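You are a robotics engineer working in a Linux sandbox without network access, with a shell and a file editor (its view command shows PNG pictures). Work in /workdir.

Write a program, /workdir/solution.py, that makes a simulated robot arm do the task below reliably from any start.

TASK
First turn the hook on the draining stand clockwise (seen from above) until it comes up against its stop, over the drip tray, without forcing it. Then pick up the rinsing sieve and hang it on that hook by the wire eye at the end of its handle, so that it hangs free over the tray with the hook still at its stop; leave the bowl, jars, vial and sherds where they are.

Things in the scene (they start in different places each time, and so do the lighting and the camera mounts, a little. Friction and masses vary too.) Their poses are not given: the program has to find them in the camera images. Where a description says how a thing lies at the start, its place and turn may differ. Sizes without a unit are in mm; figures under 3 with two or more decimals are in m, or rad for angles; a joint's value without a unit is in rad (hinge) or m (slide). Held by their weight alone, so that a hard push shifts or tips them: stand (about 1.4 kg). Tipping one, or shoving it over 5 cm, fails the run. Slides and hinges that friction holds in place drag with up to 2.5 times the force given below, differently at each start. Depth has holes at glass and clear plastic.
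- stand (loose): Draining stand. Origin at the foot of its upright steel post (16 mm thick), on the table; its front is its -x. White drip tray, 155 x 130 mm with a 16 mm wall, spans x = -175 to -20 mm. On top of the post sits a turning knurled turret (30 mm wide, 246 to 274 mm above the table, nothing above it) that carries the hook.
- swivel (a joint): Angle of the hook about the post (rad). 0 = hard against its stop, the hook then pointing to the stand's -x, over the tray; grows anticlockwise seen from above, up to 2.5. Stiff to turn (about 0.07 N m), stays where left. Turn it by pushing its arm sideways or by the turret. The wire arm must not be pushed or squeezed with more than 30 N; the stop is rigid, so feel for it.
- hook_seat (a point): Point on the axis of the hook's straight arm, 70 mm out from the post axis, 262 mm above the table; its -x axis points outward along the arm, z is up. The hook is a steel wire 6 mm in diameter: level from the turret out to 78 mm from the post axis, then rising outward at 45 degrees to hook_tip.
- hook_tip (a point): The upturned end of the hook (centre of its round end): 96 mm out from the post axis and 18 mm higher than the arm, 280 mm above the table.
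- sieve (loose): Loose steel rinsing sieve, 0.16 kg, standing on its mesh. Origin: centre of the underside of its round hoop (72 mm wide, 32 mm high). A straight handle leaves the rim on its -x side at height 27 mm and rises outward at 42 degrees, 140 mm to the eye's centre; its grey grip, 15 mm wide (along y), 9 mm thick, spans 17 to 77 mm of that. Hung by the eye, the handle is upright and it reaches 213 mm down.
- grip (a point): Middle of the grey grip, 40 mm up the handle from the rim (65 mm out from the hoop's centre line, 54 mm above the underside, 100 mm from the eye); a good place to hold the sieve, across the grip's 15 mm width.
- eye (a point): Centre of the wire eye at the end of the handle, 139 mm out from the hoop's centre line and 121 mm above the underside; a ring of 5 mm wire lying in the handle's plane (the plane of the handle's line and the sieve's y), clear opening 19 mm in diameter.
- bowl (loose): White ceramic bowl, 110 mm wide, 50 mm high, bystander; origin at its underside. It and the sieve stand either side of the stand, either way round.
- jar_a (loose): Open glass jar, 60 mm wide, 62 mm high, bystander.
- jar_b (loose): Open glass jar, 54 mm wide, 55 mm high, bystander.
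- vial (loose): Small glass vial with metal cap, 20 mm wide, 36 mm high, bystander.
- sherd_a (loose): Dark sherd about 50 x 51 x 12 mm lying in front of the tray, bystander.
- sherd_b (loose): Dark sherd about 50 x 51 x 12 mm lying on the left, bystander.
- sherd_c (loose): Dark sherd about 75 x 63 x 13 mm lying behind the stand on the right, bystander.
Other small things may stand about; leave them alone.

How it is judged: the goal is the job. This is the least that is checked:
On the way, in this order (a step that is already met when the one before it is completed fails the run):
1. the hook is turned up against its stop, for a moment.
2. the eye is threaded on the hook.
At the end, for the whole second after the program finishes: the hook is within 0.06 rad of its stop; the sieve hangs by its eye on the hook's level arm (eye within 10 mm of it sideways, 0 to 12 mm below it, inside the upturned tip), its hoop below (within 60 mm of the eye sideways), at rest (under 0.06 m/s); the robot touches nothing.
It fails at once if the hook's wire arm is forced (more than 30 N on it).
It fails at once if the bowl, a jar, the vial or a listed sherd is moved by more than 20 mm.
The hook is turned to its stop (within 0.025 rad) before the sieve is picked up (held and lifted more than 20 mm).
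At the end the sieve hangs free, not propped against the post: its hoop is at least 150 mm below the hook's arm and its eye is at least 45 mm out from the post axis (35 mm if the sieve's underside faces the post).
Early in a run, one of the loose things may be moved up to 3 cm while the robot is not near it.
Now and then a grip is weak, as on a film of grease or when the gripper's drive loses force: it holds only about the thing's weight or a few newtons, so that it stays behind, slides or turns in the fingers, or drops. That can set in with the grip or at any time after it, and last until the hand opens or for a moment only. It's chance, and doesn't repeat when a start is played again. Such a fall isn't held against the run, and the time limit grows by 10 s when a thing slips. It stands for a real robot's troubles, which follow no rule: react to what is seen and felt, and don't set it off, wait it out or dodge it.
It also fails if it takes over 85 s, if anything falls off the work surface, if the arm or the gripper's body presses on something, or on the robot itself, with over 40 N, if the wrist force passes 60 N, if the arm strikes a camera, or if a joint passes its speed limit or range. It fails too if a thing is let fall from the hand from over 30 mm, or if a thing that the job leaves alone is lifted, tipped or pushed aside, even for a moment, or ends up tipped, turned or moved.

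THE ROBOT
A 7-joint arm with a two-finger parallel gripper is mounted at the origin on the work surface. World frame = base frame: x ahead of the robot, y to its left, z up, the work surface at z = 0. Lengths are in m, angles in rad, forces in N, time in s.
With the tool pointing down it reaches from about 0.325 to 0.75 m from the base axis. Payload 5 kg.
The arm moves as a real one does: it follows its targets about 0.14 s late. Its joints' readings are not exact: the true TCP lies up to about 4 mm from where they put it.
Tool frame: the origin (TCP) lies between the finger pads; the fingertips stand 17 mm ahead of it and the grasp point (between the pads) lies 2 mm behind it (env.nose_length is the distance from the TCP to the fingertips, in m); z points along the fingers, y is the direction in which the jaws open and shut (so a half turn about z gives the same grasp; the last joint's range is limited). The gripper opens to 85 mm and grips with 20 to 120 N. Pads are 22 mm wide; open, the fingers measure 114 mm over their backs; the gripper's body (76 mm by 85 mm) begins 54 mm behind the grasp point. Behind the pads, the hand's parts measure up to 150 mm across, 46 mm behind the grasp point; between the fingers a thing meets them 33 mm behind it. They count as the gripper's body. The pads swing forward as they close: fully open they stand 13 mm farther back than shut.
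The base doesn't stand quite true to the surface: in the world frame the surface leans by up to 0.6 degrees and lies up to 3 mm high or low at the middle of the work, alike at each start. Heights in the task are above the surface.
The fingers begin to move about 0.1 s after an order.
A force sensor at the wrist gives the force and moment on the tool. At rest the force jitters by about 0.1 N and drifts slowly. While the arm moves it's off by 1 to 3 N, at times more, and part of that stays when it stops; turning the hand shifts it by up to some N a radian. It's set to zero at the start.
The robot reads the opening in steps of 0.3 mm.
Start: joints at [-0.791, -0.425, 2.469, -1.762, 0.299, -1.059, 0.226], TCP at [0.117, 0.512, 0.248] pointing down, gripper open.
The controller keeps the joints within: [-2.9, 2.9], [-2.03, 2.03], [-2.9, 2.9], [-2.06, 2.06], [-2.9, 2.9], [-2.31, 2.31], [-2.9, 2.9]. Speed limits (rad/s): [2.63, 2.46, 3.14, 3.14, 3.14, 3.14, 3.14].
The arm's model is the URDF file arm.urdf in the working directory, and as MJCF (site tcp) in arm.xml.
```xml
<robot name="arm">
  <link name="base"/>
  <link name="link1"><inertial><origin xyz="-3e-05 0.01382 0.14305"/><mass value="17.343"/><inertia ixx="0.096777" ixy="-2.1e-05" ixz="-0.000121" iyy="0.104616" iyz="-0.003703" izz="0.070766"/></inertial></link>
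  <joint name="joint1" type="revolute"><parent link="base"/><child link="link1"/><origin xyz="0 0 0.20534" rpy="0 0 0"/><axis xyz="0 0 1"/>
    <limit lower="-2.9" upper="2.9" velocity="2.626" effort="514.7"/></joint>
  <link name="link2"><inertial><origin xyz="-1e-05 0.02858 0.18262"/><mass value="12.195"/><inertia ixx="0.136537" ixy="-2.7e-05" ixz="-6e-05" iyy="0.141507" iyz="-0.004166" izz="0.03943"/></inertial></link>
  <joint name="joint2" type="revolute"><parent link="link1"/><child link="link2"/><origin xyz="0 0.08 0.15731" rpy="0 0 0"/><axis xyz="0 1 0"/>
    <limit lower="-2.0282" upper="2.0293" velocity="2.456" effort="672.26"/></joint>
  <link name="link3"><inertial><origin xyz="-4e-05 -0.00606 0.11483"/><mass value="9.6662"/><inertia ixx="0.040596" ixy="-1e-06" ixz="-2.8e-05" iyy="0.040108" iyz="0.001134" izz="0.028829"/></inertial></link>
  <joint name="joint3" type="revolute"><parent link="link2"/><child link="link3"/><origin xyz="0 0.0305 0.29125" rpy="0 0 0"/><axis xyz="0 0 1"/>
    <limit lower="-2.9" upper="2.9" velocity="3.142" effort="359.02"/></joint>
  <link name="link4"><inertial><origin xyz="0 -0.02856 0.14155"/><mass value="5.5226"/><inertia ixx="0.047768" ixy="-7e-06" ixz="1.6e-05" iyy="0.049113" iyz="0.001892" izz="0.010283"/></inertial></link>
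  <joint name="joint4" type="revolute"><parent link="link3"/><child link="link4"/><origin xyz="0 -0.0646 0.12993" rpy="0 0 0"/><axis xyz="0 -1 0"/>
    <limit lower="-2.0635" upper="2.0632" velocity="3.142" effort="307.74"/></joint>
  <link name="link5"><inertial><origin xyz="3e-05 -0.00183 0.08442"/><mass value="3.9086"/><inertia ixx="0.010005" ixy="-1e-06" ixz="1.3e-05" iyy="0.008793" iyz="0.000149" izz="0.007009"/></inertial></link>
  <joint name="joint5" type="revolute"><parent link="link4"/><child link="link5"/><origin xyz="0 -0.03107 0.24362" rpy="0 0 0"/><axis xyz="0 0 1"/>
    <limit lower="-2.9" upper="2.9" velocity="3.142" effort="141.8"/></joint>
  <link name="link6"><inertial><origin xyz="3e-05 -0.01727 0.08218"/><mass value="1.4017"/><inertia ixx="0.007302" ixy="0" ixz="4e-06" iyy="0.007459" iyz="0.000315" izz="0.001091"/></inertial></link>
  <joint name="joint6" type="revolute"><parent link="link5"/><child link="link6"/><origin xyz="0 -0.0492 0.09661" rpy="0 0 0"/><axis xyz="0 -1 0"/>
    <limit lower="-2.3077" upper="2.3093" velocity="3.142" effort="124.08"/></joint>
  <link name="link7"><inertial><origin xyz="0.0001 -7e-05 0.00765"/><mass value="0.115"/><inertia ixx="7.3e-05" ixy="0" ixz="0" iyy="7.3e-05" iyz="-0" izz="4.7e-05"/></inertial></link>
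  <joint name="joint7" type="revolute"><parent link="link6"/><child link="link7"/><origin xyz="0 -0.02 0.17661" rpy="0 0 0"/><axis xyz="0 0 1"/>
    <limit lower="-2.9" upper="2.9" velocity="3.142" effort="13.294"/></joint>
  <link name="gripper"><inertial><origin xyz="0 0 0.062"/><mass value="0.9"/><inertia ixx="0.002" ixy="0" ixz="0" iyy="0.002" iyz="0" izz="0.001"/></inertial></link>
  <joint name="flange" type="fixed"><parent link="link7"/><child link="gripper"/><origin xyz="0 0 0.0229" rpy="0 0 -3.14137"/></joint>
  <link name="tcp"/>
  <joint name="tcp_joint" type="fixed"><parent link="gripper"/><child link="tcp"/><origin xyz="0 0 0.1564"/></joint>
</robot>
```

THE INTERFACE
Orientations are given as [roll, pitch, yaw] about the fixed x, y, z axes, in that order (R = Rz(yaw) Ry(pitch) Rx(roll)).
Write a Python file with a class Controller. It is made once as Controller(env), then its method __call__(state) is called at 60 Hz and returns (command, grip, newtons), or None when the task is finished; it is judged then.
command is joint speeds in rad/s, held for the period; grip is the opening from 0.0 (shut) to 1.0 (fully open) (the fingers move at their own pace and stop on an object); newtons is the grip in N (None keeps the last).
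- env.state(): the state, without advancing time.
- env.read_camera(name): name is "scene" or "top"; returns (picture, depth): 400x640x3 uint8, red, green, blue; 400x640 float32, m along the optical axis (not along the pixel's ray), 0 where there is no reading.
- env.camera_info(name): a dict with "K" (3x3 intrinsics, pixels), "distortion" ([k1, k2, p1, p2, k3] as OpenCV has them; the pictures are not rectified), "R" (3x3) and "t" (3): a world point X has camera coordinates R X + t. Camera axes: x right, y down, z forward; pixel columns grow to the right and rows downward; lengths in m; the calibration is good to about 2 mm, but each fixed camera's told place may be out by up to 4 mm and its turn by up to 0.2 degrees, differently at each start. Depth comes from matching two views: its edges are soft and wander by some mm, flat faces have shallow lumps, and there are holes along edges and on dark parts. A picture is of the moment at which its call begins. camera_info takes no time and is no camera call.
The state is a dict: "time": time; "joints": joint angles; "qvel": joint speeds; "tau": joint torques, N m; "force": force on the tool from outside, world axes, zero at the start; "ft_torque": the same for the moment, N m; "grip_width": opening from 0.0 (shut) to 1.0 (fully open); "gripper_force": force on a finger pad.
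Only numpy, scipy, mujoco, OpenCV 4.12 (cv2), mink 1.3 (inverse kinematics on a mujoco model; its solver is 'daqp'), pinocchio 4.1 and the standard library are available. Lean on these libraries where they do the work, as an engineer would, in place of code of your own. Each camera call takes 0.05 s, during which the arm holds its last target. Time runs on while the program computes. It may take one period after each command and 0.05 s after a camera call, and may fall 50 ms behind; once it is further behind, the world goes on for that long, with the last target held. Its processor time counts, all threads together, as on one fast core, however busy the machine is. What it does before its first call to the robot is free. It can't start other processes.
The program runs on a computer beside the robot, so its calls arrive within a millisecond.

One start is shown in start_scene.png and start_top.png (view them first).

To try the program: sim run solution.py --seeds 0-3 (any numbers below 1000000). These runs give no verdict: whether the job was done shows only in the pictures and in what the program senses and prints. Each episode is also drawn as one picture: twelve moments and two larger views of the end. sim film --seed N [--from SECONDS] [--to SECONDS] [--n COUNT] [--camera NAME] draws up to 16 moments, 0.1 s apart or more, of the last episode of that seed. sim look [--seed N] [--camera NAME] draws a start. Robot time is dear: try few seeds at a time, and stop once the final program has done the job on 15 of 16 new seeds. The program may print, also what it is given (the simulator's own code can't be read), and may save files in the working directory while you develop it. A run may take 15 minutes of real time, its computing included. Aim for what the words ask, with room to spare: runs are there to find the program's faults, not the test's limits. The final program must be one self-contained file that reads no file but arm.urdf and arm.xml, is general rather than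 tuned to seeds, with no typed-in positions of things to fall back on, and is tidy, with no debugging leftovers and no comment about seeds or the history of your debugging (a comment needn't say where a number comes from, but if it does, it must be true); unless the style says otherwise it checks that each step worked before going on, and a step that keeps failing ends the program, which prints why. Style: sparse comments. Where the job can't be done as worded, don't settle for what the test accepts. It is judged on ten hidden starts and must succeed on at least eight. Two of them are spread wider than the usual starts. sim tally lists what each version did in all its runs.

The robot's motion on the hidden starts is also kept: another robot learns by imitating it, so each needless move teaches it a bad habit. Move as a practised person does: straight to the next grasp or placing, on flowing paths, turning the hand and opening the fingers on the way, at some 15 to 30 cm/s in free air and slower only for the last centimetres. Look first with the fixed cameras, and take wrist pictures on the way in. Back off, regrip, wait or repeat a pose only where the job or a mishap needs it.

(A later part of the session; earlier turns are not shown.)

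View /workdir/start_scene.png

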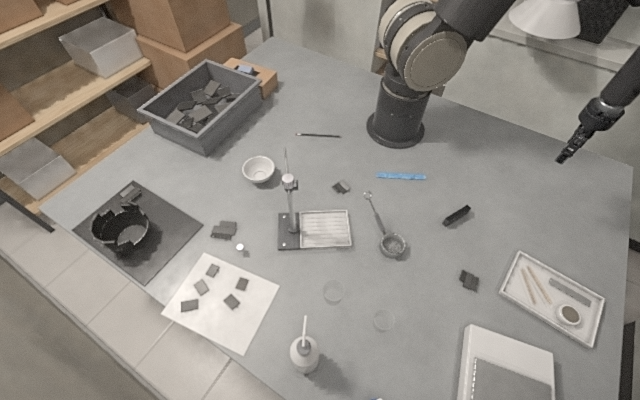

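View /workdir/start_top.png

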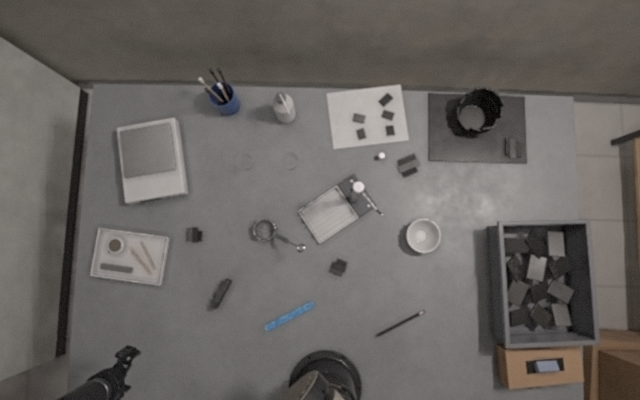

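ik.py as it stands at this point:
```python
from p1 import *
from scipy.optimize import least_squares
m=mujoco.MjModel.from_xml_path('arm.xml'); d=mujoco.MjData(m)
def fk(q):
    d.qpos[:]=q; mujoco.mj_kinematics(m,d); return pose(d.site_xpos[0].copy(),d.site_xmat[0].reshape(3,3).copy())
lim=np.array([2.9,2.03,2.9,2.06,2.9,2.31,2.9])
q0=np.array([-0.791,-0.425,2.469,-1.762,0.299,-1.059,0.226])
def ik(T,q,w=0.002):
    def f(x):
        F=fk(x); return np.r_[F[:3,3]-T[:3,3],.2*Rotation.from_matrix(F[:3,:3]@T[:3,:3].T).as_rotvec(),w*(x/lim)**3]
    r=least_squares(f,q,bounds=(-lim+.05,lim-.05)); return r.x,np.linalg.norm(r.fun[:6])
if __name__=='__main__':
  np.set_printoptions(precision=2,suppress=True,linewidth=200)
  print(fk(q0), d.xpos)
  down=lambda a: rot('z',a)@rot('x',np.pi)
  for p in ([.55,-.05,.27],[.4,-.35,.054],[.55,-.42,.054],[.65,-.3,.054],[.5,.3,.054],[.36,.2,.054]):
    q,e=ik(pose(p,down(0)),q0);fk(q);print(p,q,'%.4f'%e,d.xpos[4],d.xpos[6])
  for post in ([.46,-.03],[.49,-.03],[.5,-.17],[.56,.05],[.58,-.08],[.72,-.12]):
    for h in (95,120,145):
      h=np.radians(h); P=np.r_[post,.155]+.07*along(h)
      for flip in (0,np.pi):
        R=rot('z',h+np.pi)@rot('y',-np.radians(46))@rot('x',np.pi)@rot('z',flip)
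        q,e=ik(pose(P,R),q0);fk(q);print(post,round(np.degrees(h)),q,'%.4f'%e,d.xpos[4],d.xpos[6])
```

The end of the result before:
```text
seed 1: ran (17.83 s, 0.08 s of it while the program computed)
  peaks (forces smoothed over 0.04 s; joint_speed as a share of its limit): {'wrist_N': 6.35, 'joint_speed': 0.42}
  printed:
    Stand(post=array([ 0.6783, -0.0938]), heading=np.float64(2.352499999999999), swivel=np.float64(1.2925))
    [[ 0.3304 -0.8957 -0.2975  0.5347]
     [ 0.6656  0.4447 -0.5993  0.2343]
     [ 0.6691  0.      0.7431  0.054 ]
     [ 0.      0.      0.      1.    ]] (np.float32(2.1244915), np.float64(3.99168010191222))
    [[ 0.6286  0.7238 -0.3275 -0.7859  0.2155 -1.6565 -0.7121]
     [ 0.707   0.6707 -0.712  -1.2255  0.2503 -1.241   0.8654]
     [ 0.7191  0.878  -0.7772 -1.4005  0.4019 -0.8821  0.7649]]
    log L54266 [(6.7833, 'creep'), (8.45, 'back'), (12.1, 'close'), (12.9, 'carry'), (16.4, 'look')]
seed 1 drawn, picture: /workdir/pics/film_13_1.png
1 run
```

View /workdir/pics/film_13_1.png

```bash
cd /workdir; cat > lg.py <<'E'
import pickle,sys,numpy as np
from ik import fk
np.set_printoptions(precision=2,suppress=True,linewidth=220,floatmode='fixed')
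L=pickle.load(open(f'logs/{sys.argv[1]}.p','rb')); a,b,k=float(sys.argv[2]),float(sys.argv[3]),int(sys.argv[4])
for s in L['log'][::k]:
    if a<=s['time']<=b:
        p=fk(s['joints'])[:3,3]*1e3; g=fk(s['target'])[:3,3]*1e3
        print('%.2f'%s['time'],p,'lag',g-p,'F',s['force'],'M',s['ft_torque']*10,'w %.1f gf %.1f'%(s['grip_width']*85,s['gripper_force']))
E
python3 lg.py L54266 0 18 6
cat > sh.py <<'E'
import pickle,sys,numpy as np,cv2
L=pickle.load(open(f'logs/{sys.argv[1]}.p','rb'))
S=L['shots'][int(sys.argv[2]):]
ims=[cv2.resize(s[2][0][60:330,200:480,::-1],None,fx=3,fy=3,interpolation=cv2.INTER_CUBIC) for s in S]
cv2.imwrite('pics/sh.png',np.vstack([np.hstack(ims[i:i+2]) for i in range(0,len(ims),2)]))
E
python3 sh.py L54266 4
```

View /workdir/pics/sh.png

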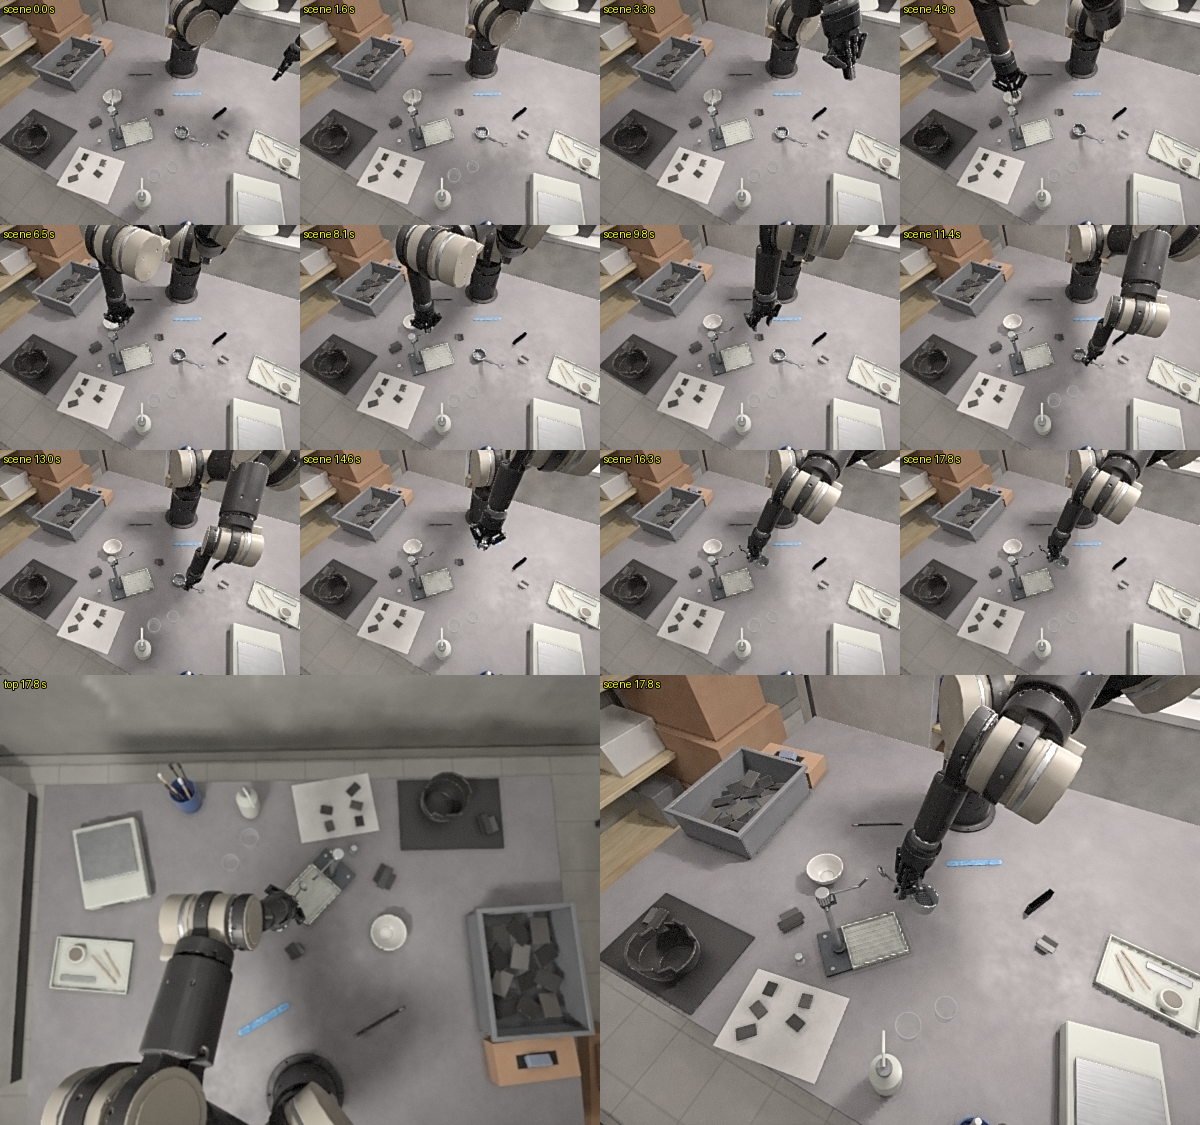

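```text
0.08 [116.55 511.63 248.04] lag [0.00 0.00 0.00] F [-0.13  0.15 -0.13] M [ 0.05 -0.12  0.03] w 85.0 gf 0.0
0.28 [116.55 511.63 248.04] lag [0.64 0.70 1.29] F [ 0.12 -0.07  0.05] M [-0.00  0.06 -0.00] w 85.0 gf 0.0
0.38 [116.97 511.75 248.29] lag [2.89 3.39 6.32] F [-0.39 -0.27 -0.53] M [-0.24  0.08  0.14] w 77.4 gf 0.0
0.48 [119.02 513.44 251.37] lag [ 4.71  5.52 10.77] F [ 0.07  0.39 -0.14] M [-0.18  0.18 -0.07] w 63.7 gf 0.0
0.58 [122.53 517.02 258.06] lag [ 6.23  6.49 13.62] F [0.18 1.36 0.04] M [-0.03  0.03  0.14] w 48.7 gf 0.0
0.68 [126.71 521.47 267.18] lag [ 8.21  6.99 15.79] F [-0.02  0.54 -1.24] M [-0.36  0.05 -0.02] w 33.5 gf 0.0
0.78 [131.96 526.40 278.02] lag [10.18  7.14 17.74] F [ 0.00 -0.05 -1.22] M [-0.50  0.13 -0.09] w 17.4 gf 0.0
0.88 [138.57 531.45 290.16] lag [11.81  7.00 19.61] F [-0.57 -0.11 -0.63] M [-0.59  0.16 -0.03] w 2.1 gf 0.0
0.98 [146.33 536.40 303.44] lag [13.22  6.54 21.26] F [ 0.39 -0.50 -0.55] M [-0.82 -0.08  0.04] w 0.0 gf 0.0
1.08 [155.03 541.06 317.78] lag [14.53  5.73 22.45] F [-1.17  0.06 -0.05] M [-0.92  0.04  0.01] w 0.0 gf 0.0
1.18 [164.61 545.22 333.01] lag [15.81  4.67 23.24] F [-1.32 -0.47 -1.27] M [-1.13  0.00 -0.10] w 0.0 gf 0.0
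1.28 [175.04 548.68 348.81] lag [19.25  3.74 26.72] F [ 0.24  0.26 -0.46] M [-1.33  0.22  0.06] w 0.0 gf 0.0
1.38 [187.26 551.49 366.24] lag [24.62  2.12 31.98] F [ 0.80  0.37 -0.49] M [-1.49  0.36 -0.10] w 0.0 gf 0.0
1.48 [202.95 553.43 387.02] lag [28.76 -0.79 34.62] F [ 0.38  0.26 -0.68] M [-1.68  0.27  0.16] w 0.0 gf 0.0
1.58 [221.71 553.58 410.13] lag [30.24 -4.09 33.23] F [-0.84  0.96 -2.42] M [-1.96  0.28 -0.10] w 0.0 gf 0.0
1.68 [241.87 551.45 432.96] lag [29.96 -6.89 29.76] F [-0.69 -0.48 -0.97] M [-2.45  0.21 -0.02] w 0.0 gf 0.0
1.78 [262.00 547.30 453.61] lag [30.32 -9.51 27.14] F [-1.33 -0.02 -0.48] M [-2.59  0.29 -0.19] w 0.0 gf 0.0
1.88 [282.22 541.39 472.29] lag [ 31.13 -12.17  25.04] F [-1.20  0.40  0.29] M [-2.82  0.34 -0.28] w 0.0 gf 0.0
1.98 [302.98 533.72 489.50] lag [ 31.79 -14.77  22.79] F [-0.98 -0.73 -1.16] M [-3.07  0.42 -0.01] w 0.0 gf 0.0
2.08 [324.23 524.29 505.21] lag [ 32.23 -17.22  20.32] F [ 1.06  0.34 -1.53] M [-3.20  0.44 -0.02] w 0.0 gf 0.0
2.18 [345.84 513.18 519.28] lag [ 32.49 -19.53  17.71] F [ 0.85  0.26 -2.26] M [-3.38  0.58 -0.05] w 0.0 gf 0.0
2.28 [367.70 500.48 531.59] lag [ 32.50 -21.65  14.99] F [ 1.15 -0.61 -0.38] M [-3.43  0.73 -0.18] w 0.0 gf 0.0
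2.38 [389.65 486.31 542.05] lag [ 32.24 -23.56  12.18] F [-0.10 -0.73 -1.07] M [-3.57  0.62  0.00] w 0.0 gf 0.0
2.48 [411.49 470.81 550.60] lag [ 31.79 -25.29   9.36] F [ 0.36 -0.95 -2.79] M [-3.75  0.80  0.01] w 0.0 gf 0.0
2.58 [433.07 454.12 557.22] lag [ 31.17 -26.88   6.56] F [-0.28  0.10 -2.18] M [-3.92  0.72  0.00] w 0.0 gf 0.0
2.68 [454.28 436.33 561.91] lag [ 30.35 -28.29   3.81] F [-0.63 -2.44 -1.02] M [-3.90  0.96 -0.04] w 0.0 gf 0.0
2.78 [475.01 417.55 564.70] lag [ 29.33 -29.49   1.14] F [-0.85 -1.00  0.11] M [-4.09  1.10 -0.16] w 0.0 gf 0.0
2.88 [495.10 397.93 565.64] lag [ 28.14 -30.53  -1.41] F [-1.65 -0.58 -1.81] M [-3.89  0.87 -0.07] w 0.0 gf 0.0
2.98 [514.43 377.58 564.79] lag [ 26.82 -31.44  -3.83] F [-1.97 -1.51 -2.67] M [-4.07  1.06 -0.04] w 0.0 gf 0.0
3.08 [532.90 356.59 562.25] lag [ 25.39 -32.24  -6.11] F [-1.38 -1.77 -3.62] M [-4.02  1.18 -0.04] w 0.0 gf 0.0
3.18 [550.44 335.04 558.12] lag [ 23.82 -32.87  -8.22] F [-1.25 -1.75 -2.60] M [-4.08  1.19 -0.07] w 0.0 gf 0.0
3.28 [566.96 313.04 552.48] lag [ 22.16 -33.40 -10.15] F [-0.64 -0.96 -3.13] M [-3.97  1.32 -0.00] w 0.0 gf 0.0
3.38 [582.38 290.67 545.48] lag [ 20.45 -33.89 -11.91] F [-1.40 -3.20 -3.07] M [-3.81  1.29 -0.16] w 0.0 gf 0.0
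3.48 [596.65 267.97 537.23] lag [ 18.67 -34.27 -13.48] F [-0.83 -1.58 -3.00] M [-3.76  1.56 -0.14] w 0.0 gf 0.0
3.58 [609.74 244.99 527.85] lag [ 16.81 -34.56 -14.85] F [-2.24 -2.29 -4.14] M [-3.76  1.40 -0.22] w 0.0 gf 0.0
3.68 [621.59 221.80 517.47] lag [ 14.95 -34.87 -16.07] F [-2.37 -1.83 -4.03] M [-3.76  1.56 -0.12] w 0.0 gf 0.0
3.78 [632.17 198.42 506.22] lag [ 13.04 -35.11 -17.09] F [-0.83 -0.55 -1.88] M [-3.77  1.58 -0.10] w 0.0 gf 0.0
3.88 [641.48 174.85 494.22] lag [ 11.10 -35.30 -17.91] F [-2.32 -1.99 -2.80] M [-3.45  1.52 -0.05] w 0.0 gf 0.0
3.98 [649.47 151.17 481.60] lag [  9.15 -35.53 -18.58] F [-2.73 -0.80 -2.81] M [-3.38  1.53 -0.07] w 0.0 gf 0.0
4.08 [656.14 127.34 468.49] lag [  7.18 -35.70 -19.03] F [-2.18 -1.93 -1.62] M [-3.28  1.45 -0.12] w 0.0 gf 0.0
4.18 [661.48 103.38 455.02] lag [  5.20 -35.90 -19.31] F [-2.60 -2.00 -1.75] M [-3.03  1.47 -0.00] w 0.0 gf 0.0
4.28 [665.48  79.31 441.32] lag [  3.22 -36.09 -19.38] F [-1.58 -1.35 -2.20] M [-2.91  1.35 -0.02] w 0.0 gf 0.0
4.38 [668.13  55.11 427.53] lag [  1.24 -36.28 -19.26] F [-1.93 -0.90 -0.13] M [-2.68  1.37  0.06] w 0.0 gf 0.0
4.48 [669.43  30.79 413.79] lag [ -0.75 -36.49 -18.93] F [-2.35 -0.92 -0.83] M [-2.47  1.27 -0.21] w 0.0 gf 0.0
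4.58 [669.39   6.33 400.25] lag [ -2.73 -36.70 -18.37] F [-1.47 -2.42 -0.05] M [-2.15  1.09  0.06] w 0.0 gf 0.0
4.68 [668.00 -18.27 387.06] lag [ -4.70 -36.92 -17.57] F [-1.21 -2.64 -1.72] M [-1.88  0.95 -0.13] w 0.0 gf 0.0
4.78 [665.28 -43.02 374.41] lag [ -6.65 -37.15 -16.56] F [-2.14 -2.24 -1.37] M [-1.69  0.92 -0.00] w 0.0 gf 0.0
4.88 [661.25 -67.94 362.44] lag [ -8.52 -37.22 -15.34] F [-2.03 -1.76 -0.77] M [-1.25  0.72  0.02] w 0.0 gf 0.0
4.98 [655.95 -92.97 351.29] lag [ -9.38 -34.20 -13.12] F [-3.33 -2.53  1.01] M [-0.95  0.75 -0.04] w 0.0 gf 0.0
5.08 [ 649.85 -116.49  340.90] lag [ -7.77 -25.29  -9.41] F [-3.24 -0.40 -0.37] M [-0.85  0.50 -0.05] w 0.0 gf 0.0
5.18 [ 644.29 -135.13  331.44] lag [ -4.06 -12.21  -6.24] F [-2.08 -1.66  0.85] M [-0.94  0.23  0.05] w 0.0 gf 0.0
5.28 [ 640.45 -144.43  322.89] lag [ -0.47  -3.26 -10.35] F [-2.98 -1.80 -0.90] M [-0.51  0.56  0.16] w 0.0 gf 0.0
5.38 [ 640.67 -146.86  314.03] lag [ -1.28  -1.63 -19.66] F [-2.35 -1.31 -0.39] M [-0.17  0.07  0.07] w 0.0 gf 0.0
5.48 [ 639.98 -148.77  301.75] lag [ -0.94  -0.12 -21.09] F [-2.09 -0.38  0.21] M [0.00 0.17 0.15] w 0.0 gf 0.0
5.58 [ 638.48 -150.60  288.01] lag [ -0.73   2.72 -16.77] F [-1.69 -0.63 -0.29] M [-0.20  0.41  0.10] w 0.0 gf 0.0
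5.68 [ 637.69 -149.28  274.97] lag [-4.19  5.01 -7.96] F [-1.72 -0.54 -1.03] M [ 0.09 -0.06  0.06] w 0.0 gf 0.0
5.78 [ 634.61 -146.81  265.60] lag [-7.30  8.75  1.32] F [-1.48 -0.57 -1.18] M [-0.11  0.08  0.03] w 0.0 gf 0.0
5.88 [ 629.05 -142.96  262.52] lag [-7.20 12.03  4.41] F [-0.59 -1.92 -0.55] M [-2.01 -2.87 -0.10] w -0.0 gf 0.8
5.98 [ 623.82 -136.65  263.89] lag [-6.43 13.52  3.06] F [-2.44 -3.16 -1.22] M [-2.84 -1.80 -0.00] w -0.0 gf 0.8
6.08 [ 619.56 -128.10  266.11] lag [-5.56 13.29  0.85] F [-0.43 -2.86 -0.23] M [-2.97 -1.52  0.01] w -0.0 gf 0.7
6.18 [ 616.12 -119.10  267.70] lag [-4.35 13.00 -0.73] F [-1.23 -2.12  0.33] M [-2.86 -1.50 -0.01] w -0.0 gf 0.7
6.28 [ 613.44 -110.30  267.92] lag [-2.73 13.12 -0.95] F [-1.08 -2.42  0.47] M [-2.90 -1.55 -0.03] w -0.0 gf 0.8
6.38 [ 611.65 -101.48  267.28] lag [-0.80 13.28 -0.31] F [-2.06 -2.16  0.12] M [-2.99 -1.13 -0.18] w -0.0 gf 0.8
6.48 [611.04 -92.60 266.71] lag [ 1.20 13.28  0.26] F [-1.65 -2.82 -0.72] M [-3.41 -0.47  0.01] w -0.0 gf 0.8
6.58 [611.75 -83.72 266.64] lag [ 3.05 13.02  0.33] F [-2.42 -2.45  0.27] M [-3.34 -0.16 -0.00] w -0.0 gf 0.7
6.68 [613.68 -75.35 266.93] lag [ 3.49 11.37  0.05] F [-3.20 -3.38 -0.62] M [-3.19  0.38  0.07] w -0.0 gf 0.7
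6.78 [616.33 -67.19 267.18] lag [ 1.21  4.19 -0.21] F [-3.02 -1.65 -0.26] M [-2.57  0.40  0.15] w -0.0 gf 0.7
6.88 [617.59 -62.79 266.26] lag [0.18 0.41 0.71] F [-2.21 -1.14  0.31] M [-1.75  0.82  0.01] w -0.0 gf 0.5
6.98 [617.56 -62.50 265.89] lag [0.79 1.49 1.08] F [-2.53 -0.86 -0.24] M [-0.25  0.72  0.01] w 0.0 gf 0.2
7.08 [617.90 -62.41 266.31] lag [1.09 2.75 0.66] F [-2.99 -1.54 -0.28] M [-1.42  1.86  0.01] w 0.0 gf 0.5
7.18 [618.61 -61.50 266.70] lag [1.07 3.17 0.26] F [-3.14 -1.94 -0.97] M [-2.18  1.08  0.05] w 0.0 gf 0.6
7.28 [619.33 -60.17 267.15] lag [ 1.10  3.15 -0.19] F [-2.67 -5.08 -0.96] M [-6.97  1.59 -0.14] w -0.0 gf 1.6
7.38 [620.19 -58.46 267.42] lag [ 1.04  2.71 -0.45] F [-3.40 -4.92  0.95] M [-7.39  1.74 -0.14] w -0.0 gf 1.7
7.48 [620.97 -56.81 267.32] lag [ 1.10  2.30 -0.36] F [-3.73 -4.62  2.21] M [-7.13  2.68 -0.03] w -0.0 gf 1.9
7.58 [621.73 -55.33 267.06] lag [ 1.23  2.03 -0.10] F [-4.38 -4.43  2.50] M [-6.50  3.31 -0.07] w -0.0 gf 1.9
7.68 [622.57 -54.03 266.88] lag [1.32 1.90 0.09] F [-4.12 -4.87  2.79] M [-6.14  3.51  0.04] w -0.0 gf 1.9
7.78 [623.50 -52.83 266.84] lag [1.37 1.84 0.12] F [-4.30 -4.62  2.72] M [-5.94  3.83  0.00] w -0.0 gf 1.9
7.88 [624.46 -51.66 266.87] lag [1.41 1.78 0.09] F [-4.21 -4.02  2.69] M [-5.74  3.87 -0.12] w -0.0 gf 1.9
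7.98 [625.47 -50.51 266.91] lag [1.20 1.44 0.06] F [-4.46 -4.10  2.97] M [-5.37  3.99 -0.09] w -0.0 gf 1.9
8.08 [626.39 -49.45 266.83] lag [0.34 0.45 0.14] F [-4.46 -3.62  2.77] M [-5.04  4.19 -0.02] w -0.0 gf 1.8
8.18 [626.74 -49.00 266.61] lag [-0.01 -0.01  0.36] F [-4.16 -3.46  2.60] M [-4.80  4.30 -0.00] w -0.0 gf 1.8
8.28 [626.72 -49.04 266.62] lag [0.01 0.04 0.35] F [-4.76 -3.25  2.39] M [-4.57  4.61  0.14] w -0.0 gf 1.8
8.38 [626.73 -49.06 266.64] lag [-0.00  0.05  0.33] F [-4.74 -3.20  2.33] M [-4.35  4.73  0.08] w -0.0 gf 1.8
8.58 [626.75 -49.06 266.66] lag [-0.02  0.05  0.31] F [-4.97 -2.98  2.00] M [-3.90  5.05  0.21] w 0.0 gf 1.8
8.68 [626.76 -49.06 266.67] lag [-1.56 -1.49  0.67] F [-4.98 -2.94  1.98] M [-3.96  5.14  0.20] w 0.0 gf 1.8
8.78 [626.27 -49.35 266.66] lag [-5.31 -5.49  6.65] F [-2.80 -3.77  0.55] M [-5.68  2.03 -0.12] w 0.0 gf 1.6
8.88 [623.06 -51.50 268.24] lag [-4.22 -5.57 21.31] F [-3.86 -3.65 -3.03] M [-4.38  3.39 -0.03] w -0.0 gf 1.4
8.98 [618.58 -54.70 279.28] lag [-0.05 -2.67 30.68] F [-3.47 -2.56 -1.54] M [-2.40  1.64  0.04] w -0.0 gf 0.5
9.08 [618.63 -56.29 299.85] lag [-0.40  3.08 24.26] F [-1.98 -1.60 -0.11] M [-0.11  0.17  0.10] w 0.0 gf 0.0
9.18 [619.14 -55.50 318.88] lag [-1.90 16.22 16.30] F [-1.80 -1.06  1.02] M [-0.38  0.19  0.05] w 0.0 gf 0.0
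9.28 [618.10 -49.26 331.95] lag [-2.96 34.42 10.76] F [-1.45 -1.77  0.88] M [-0.83  0.14  0.17] w 0.0 gf 0.0
9.38 [616.37 -31.55 339.83] lag [-4.50 44.30  6.14] F [-3.59 -2.25  0.40] M [-0.79  0.30 -0.06] w 13.1 gf 0.0
9.48 [614.38  -3.43 344.35] lag [-6.92 43.80  2.34] F [-2.09  0.02 -0.42] M [-0.10 -0.04 -0.04] w 28.0 gf 0.0
9.58 [610.44  26.10 346.73] lag [-8.60 41.68 -0.83] F [-1.94  0.90  2.20] M [0.19 0.11 0.19] w 42.9 gf 0.0
9.68 [604.98  54.44 347.02] lag [-10.01  40.42  -2.92] F [-0.75 -1.48  0.51] M [0.07 0.04 0.11] w 50.9 gf 0.0
9.78 [598.70  81.69 345.82] lag [-11.74  39.82  -4.68] F [-1.09 -1.62  1.72] M [-0.06  0.00  0.23] w 50.9 gf 0.0
9.88 [591.25 108.49 343.44] lag [-13.22  39.13  -7.04] F [-0.87 -1.22  0.69] M [-0.09  0.12  0.19] w 50.9 gf 0.0
9.98 [582.82 134.93 339.73] lag [-14.42  37.95 -10.49] F [-0.72  0.31 -0.48] M [-0.00 -0.06  0.03] w 50.9 gf 0.0
10.08 [573.56 160.79 334.09] lag [-15.13  36.00 -15.39] F [ 0.74 -0.60  0.05] M [ 0.10 -0.00  0.04] w 50.9 gf 0.0
10.18 [563.81 185.65 326.06] lag [-14.85  32.40 -22.67] F [-1.21  0.47  2.59] M [0.02 0.13 0.03] w 50.9 gf 0.0
10.28 [554.14 208.75 314.03] lag [-12.23  24.56 -30.50] F [ 0.73 -1.65  1.12] M [0.23 0.25 0.17] w 50.9 gf 0.0
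10.38 [545.55 228.03 297.00] lag [ -7.11  12.71 -36.52] F [-0.21 -0.37  0.63] M [0.44 0.21 0.22] w 50.9 gf 0.0
10.48 [539.77 240.60 275.66] lag [ -1.87   1.26 -42.28] F [ 0.26 -0.53  0.48] M [0.63 0.34 0.12] w 50.9 gf 0.0
10.58 [537.64 245.44 250.48] lag [  0.28  -3.54 -45.10] F [-0.48  0.80 -0.11] M [ 0.21  0.27 -0.01] w 50.9 gf 0.0
10.68 [537.56 245.26 222.72] lag [  0.38  -3.56 -45.33] F [-1.53 -1.85  0.65] M [-0.06  0.02  0.06] w 50.9 gf 0.0
10.78 [537.83 244.22 194.15] lag [ -0.02  -3.13 -44.75] F [-0.70  1.96 -0.84] M [-0.11  0.02 -0.02] w 50.9 gf 0.0
10.88 [537.83 243.55 165.71] lag [ -0.39  -3.57 -43.74] F [-1.52 -0.74 -0.43] M [-0.17 -0.00 -0.03] w 50.9 gf 0.0
10.98 [537.49 242.73 137.73] lag [ -0.59  -4.04 -37.34] F [-0.37 -0.97  0.93] M [-0.01 -0.05  0.14] w 50.9 gf 0.0
11.08 [536.37 241.11 112.13] lag [  0.04  -3.52 -26.25] F [-2.62 -0.89  1.37] M [-0.09 -0.13 -0.04] w 50.9 gf 0.0
11.23 [534.75 238.61  85.36] lag [ 1.26 -1.86 -9.12] F [-0.88  0.24 -0.43] M [-0.05  0.20 -0.14] w 50.9 gf 0.0
11.38 [535.17 237.64  77.07] lag [ 0.53 -1.53 -7.58] F [-0.69 -0.57  0.10] M [-0.15  0.18  0.02] w 50.9 gf 0.0
11.48 [537.04 238.33  75.57] lag [ -1.61  -2.75 -11.33] F [-0.62 -0.38  0.23] M [0.06 0.07 0.05] w 50.9 gf 0.0
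11.58 [537.13 237.83  70.95] lag [ -1.90  -2.62 -10.25] F [-1.02 -0.29  0.36] M [-0.01 -0.06  0.03] w 50.9 gf 0.0
11.68 [535.89 236.47  64.27] lag [-0.82 -1.56 -6.45] F [-1.39 -1.19 -0.41] M [-0.11  0.20  0.09] w 50.9 gf 0.0
11.78 [534.84 235.14  58.69] lag [ 0.10 -0.52 -3.41] F [-0.37 -0.32 -0.61] M [-0.04  0.11  0.12] w 50.9 gf 0.0
11.88 [534.60 234.54  55.49] lag [ 0.22 -0.14 -2.15] F [-1.16 -0.26  0.17] M [0.01 0.06 0.07] w 50.9 gf 0.0
11.98 [534.85 234.50  54.01] lag [-0.10 -0.23 -1.80] F [-0.43 -0.94 -0.09] M [0.12 0.04 0.10] w 50.9 gf 0.0
12.08 [535.07 234.52  53.18] lag [-0.33 -0.28 -1.18] F [-0.49 -0.65 -0.34] M [-0.04  0.07  0.13] w 50.9 gf 0.0
12.18 [535.06 234.39  52.57] lag [-0.33 -0.15 -0.57] F [-0.81 -0.50  0.10] M [-0.12  0.05 -0.09] w 50.9 gf 0.0
12.28 [534.99 234.31  52.24] lag [-0.26 -0.07 -0.24] F [-0.64 -0.49 -0.15] M [ 0.01  0.12 -0.07] w 40.2 gf 0.0
12.38 [534.96 234.28  52.13] lag [-0.23 -0.04 -0.13] F [-0.74 -0.60 -0.06] M [-0.16  0.03  0.08] w 25.3 gf 0.0
12.48 [534.98 234.33  52.12] lag [-0.25 -0.09 -0.12] F [ 0.19 -0.03  5.49] M [-0.38 -0.32  0.51] w 14.0 gf 58.6
12.58 [535.02 234.26  52.15] lag [-0.29 -0.02 -0.15] F [-0.89 -0.03  3.92] M [-0.08  2.83 -0.07] w 14.0 gf 58.4
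12.68 [535.02 234.26  52.14] lag [-0.29 -0.02 -0.14] F [-0.66  0.03  4.54] M [0.04 2.54 0.01] w 14.0 gf 58.4
12.78 [535.02 234.26  52.12] lag [-0.29 -0.01 -0.12] F [0.49 1.14 6.33] M [1.65 0.28 0.06] w 14.0 gf 58.6
12.88 [535.04 234.26  52.10] lag [-0.31 -0.01 -0.10] F [0.42 0.86 6.23] M [ 1.50  0.77 -0.06] w 14.0 gf 58.6
12.98 [535.04 234.26  52.11] lag [-0.08  0.76  1.55] F [0.40 0.96 5.99] M [ 1.49  0.84 -0.00] w 14.0 gf 58.6
13.08 [534.94 234.24  52.24] lag [ 1.26  4.31 10.22] F [-0.44 -0.52  2.29] M [-1.71  0.78  0.49] w 14.0 gf 58.0
13.18 [534.16 235.18  55.83] lag [ 4.04  8.66 21.94] F [-1.00 -0.23 -2.40] M [ 0.91 -0.35  0.04] w 14.0 gf 57.9
13.28 [535.46 240.01  66.77] lag [ 5.61 10.20 35.64] F [-0.02  0.40 -3.34] M [ 1.09 -0.55  0.11] w 14.0 gf 57.9
13.38 [538.10 246.35  86.93] lag [ 5.64  8.14 42.98] F [-1.14  0.70 -3.97] M [ 1.09 -0.64  0.04] w 14.0 gf 57.9
13.48 [541.84 252.16 113.98] lag [ 4.06  3.96 43.78] F [-2.04 -1.59 -2.40] M [ 1.28 -0.87  0.03] w 14.0 gf 57.9
13.58 [545.20 255.51 143.30] lag [ 2.29 -0.33 42.37] F [-2.29 -0.68 -2.18] M [ 1.01 -0.90  0.02] w 14.0 gf 57.9
13.68 [547.42 255.96 172.08] lag [ 1.04 -4.16 41.34] F [ 0.47 -1.57 -2.73] M [ 1.05 -0.94  0.11] w 14.0 gf 57.9
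13.78 [548.66 253.79 199.84] lag [ 0.13 -7.79 40.91] F [-1.09 -1.23 -1.37] M [ 0.99 -0.81  0.00] w 14.0 gf 58.0
13.88 [549.22 249.18 227.04] lag [ -0.75 -11.43  40.36] F [ 0.20 -1.95 -1.62] M [ 1.08 -0.79 -0.05] w 14.0 gf 58.0
13.98 [549.20 242.15 253.87] lag [ -1.70 -15.35  39.12] F [-1.39  0.39 -0.97] M [ 1.34 -0.88  0.10] w 14.0 gf 58.0
14.08 [548.57 232.67 279.98] lag [ -2.59 -20.06  36.78] F [-0.07 -0.87 -1.76] M [ 0.96 -0.88 -0.07] w 14.0 gf 58.0
14.18 [547.26 220.84 304.47] lag [ -2.94 -25.25  31.19] F [ 0.81 -1.11  0.68] M [ 1.43 -0.60  0.02] w 14.0 gf 57.9
14.28 [546.09 205.41 326.49] lag [ -2.92 -26.32  19.34] F [-3.20 -0.74  0.18] M [ 0.98 -0.43  0.06] w 14.0 gf 57.9
14.38 [545.25 188.57 342.76] lag [ -2.63 -25.28   6.34] F [-3.40 -0.69  0.87] M [ 0.99 -0.63  0.15] w 14.0 gf 58.0
14.48 [544.01 171.42 350.45] lag [ -1.48 -23.55  -3.12] F [-5.11  0.96 -2.14] M [ 0.72 -0.05  0.05] w 14.0 gf 57.9
14.58 [543.66 155.56 351.09] lag [ -0.94 -23.16  -8.38] F [-5.70  1.37 -1.89] M [ 1.11 -0.06 -0.08] w 14.0 gf 57.9
14.68 [543.63 139.63 347.38] lag [ -0.34 -23.02 -11.91] F [-5.14 -0.08 -1.60] M [ 0.73 -0.08 -0.11] w 14.0 gf 58.0
14.78 [543.92 124.31 341.16] lag [  0.56 -24.02 -16.51] F [-4.90  0.10 -2.13] M [ 0.92  0.33 -0.32] w 14.0 gf 58.0
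14.88 [544.94 108.48 332.68] lag [  1.71 -25.55 -24.20] F [-5.47  0.85  0.45] M [ 0.94  0.36 -0.51] w 14.0 gf 58.0
14.98 [546.94  91.91 320.05] lag [  2.94 -26.02 -32.95] F [-6.69  1.35 -0.20] M [ 0.88  0.75 -0.57] w 14.0 gf 58.0
15.08 [549.80  74.85 301.98] lag [  3.47 -22.65 -36.41] F [-6.38  1.79 -1.04] M [ 0.85  0.90 -0.69] w 14.0 gf 58.0
15.18 [552.66  59.41 280.25] lag [  3.13 -16.28 -30.90] F [-7.23  2.02 -4.15] M [ 0.69  1.09 -0.54] w 14.0 gf 58.0
15.28 [554.74  47.75 259.50] lag [  2.71 -10.44 -21.20] F [-7.27  3.98 -3.91] M [ 1.03  1.37 -0.78] w 14.0 gf 57.9
15.38 [556.32  40.03 243.80] lag [  2.21  -6.50 -12.92] F [-6.10  2.08 -3.01] M [ 1.30  1.41 -0.68] w 14.0 gf 57.9
15.48 [557.70  35.02 233.99] lag [ 1.56 -4.07 -8.24] F [-7.19  2.68 -2.94] M [ 1.32  1.51 -0.79] w 14.0 gf 57.9
15.58 [559.03  31.94 228.49] lag [ 0.80 -3.08 -6.91] F [-7.63  2.91 -3.53] M [ 1.50  1.61 -0.79] w 14.0 gf 57.9
15.68 [560.07  29.94 224.95] lag [ 0.17 -2.58 -6.40] F [-7.33  3.92 -3.46] M [ 1.60  1.55 -0.71] w 14.0 gf 57.9
15.78 [560.61  28.40 221.66] lag [-0.05 -2.24 -5.48] F [-7.23  3.64 -3.57] M [ 1.55  1.73 -0.85] w 14.0 gf 57.9
15.88 [560.84  27.11 218.41] lag [-0.03 -1.95 -4.19] F [-7.42  3.52 -2.93] M [ 1.66  1.60 -0.79] w 14.0 gf 57.9
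15.98 [560.96  25.88 215.59] lag [ 0.02 -1.37 -2.70] F [-7.18  3.40 -2.91] M [ 1.63  1.72 -0.85] w 14.0 gf 57.9
16.08 [561.03  24.90 213.59] lag [ 0.00 -0.55 -1.09] F [-7.33  3.07 -3.31] M [ 1.75  1.75 -0.87] w 14.0 gf 57.9
16.18 [561.09  24.44 212.61] lag [-0.05 -0.09 -0.12] F [-7.29  3.82 -2.95] M [ 1.74  1.85 -0.87] w 14.0 gf 57.9
16.28 [561.20  24.39 212.51] lag [-0.16 -0.04 -0.02] F [-7.15  3.46 -3.12] M [ 1.61  1.70 -0.87] w 14.0 gf 57.9
16.38 [561.24  24.38 212.51] lag [-0.20 -0.03 -0.02] F [-7.04  3.54 -2.87] M [ 1.62  1.65 -0.81] w 14.0 gf 57.9
```

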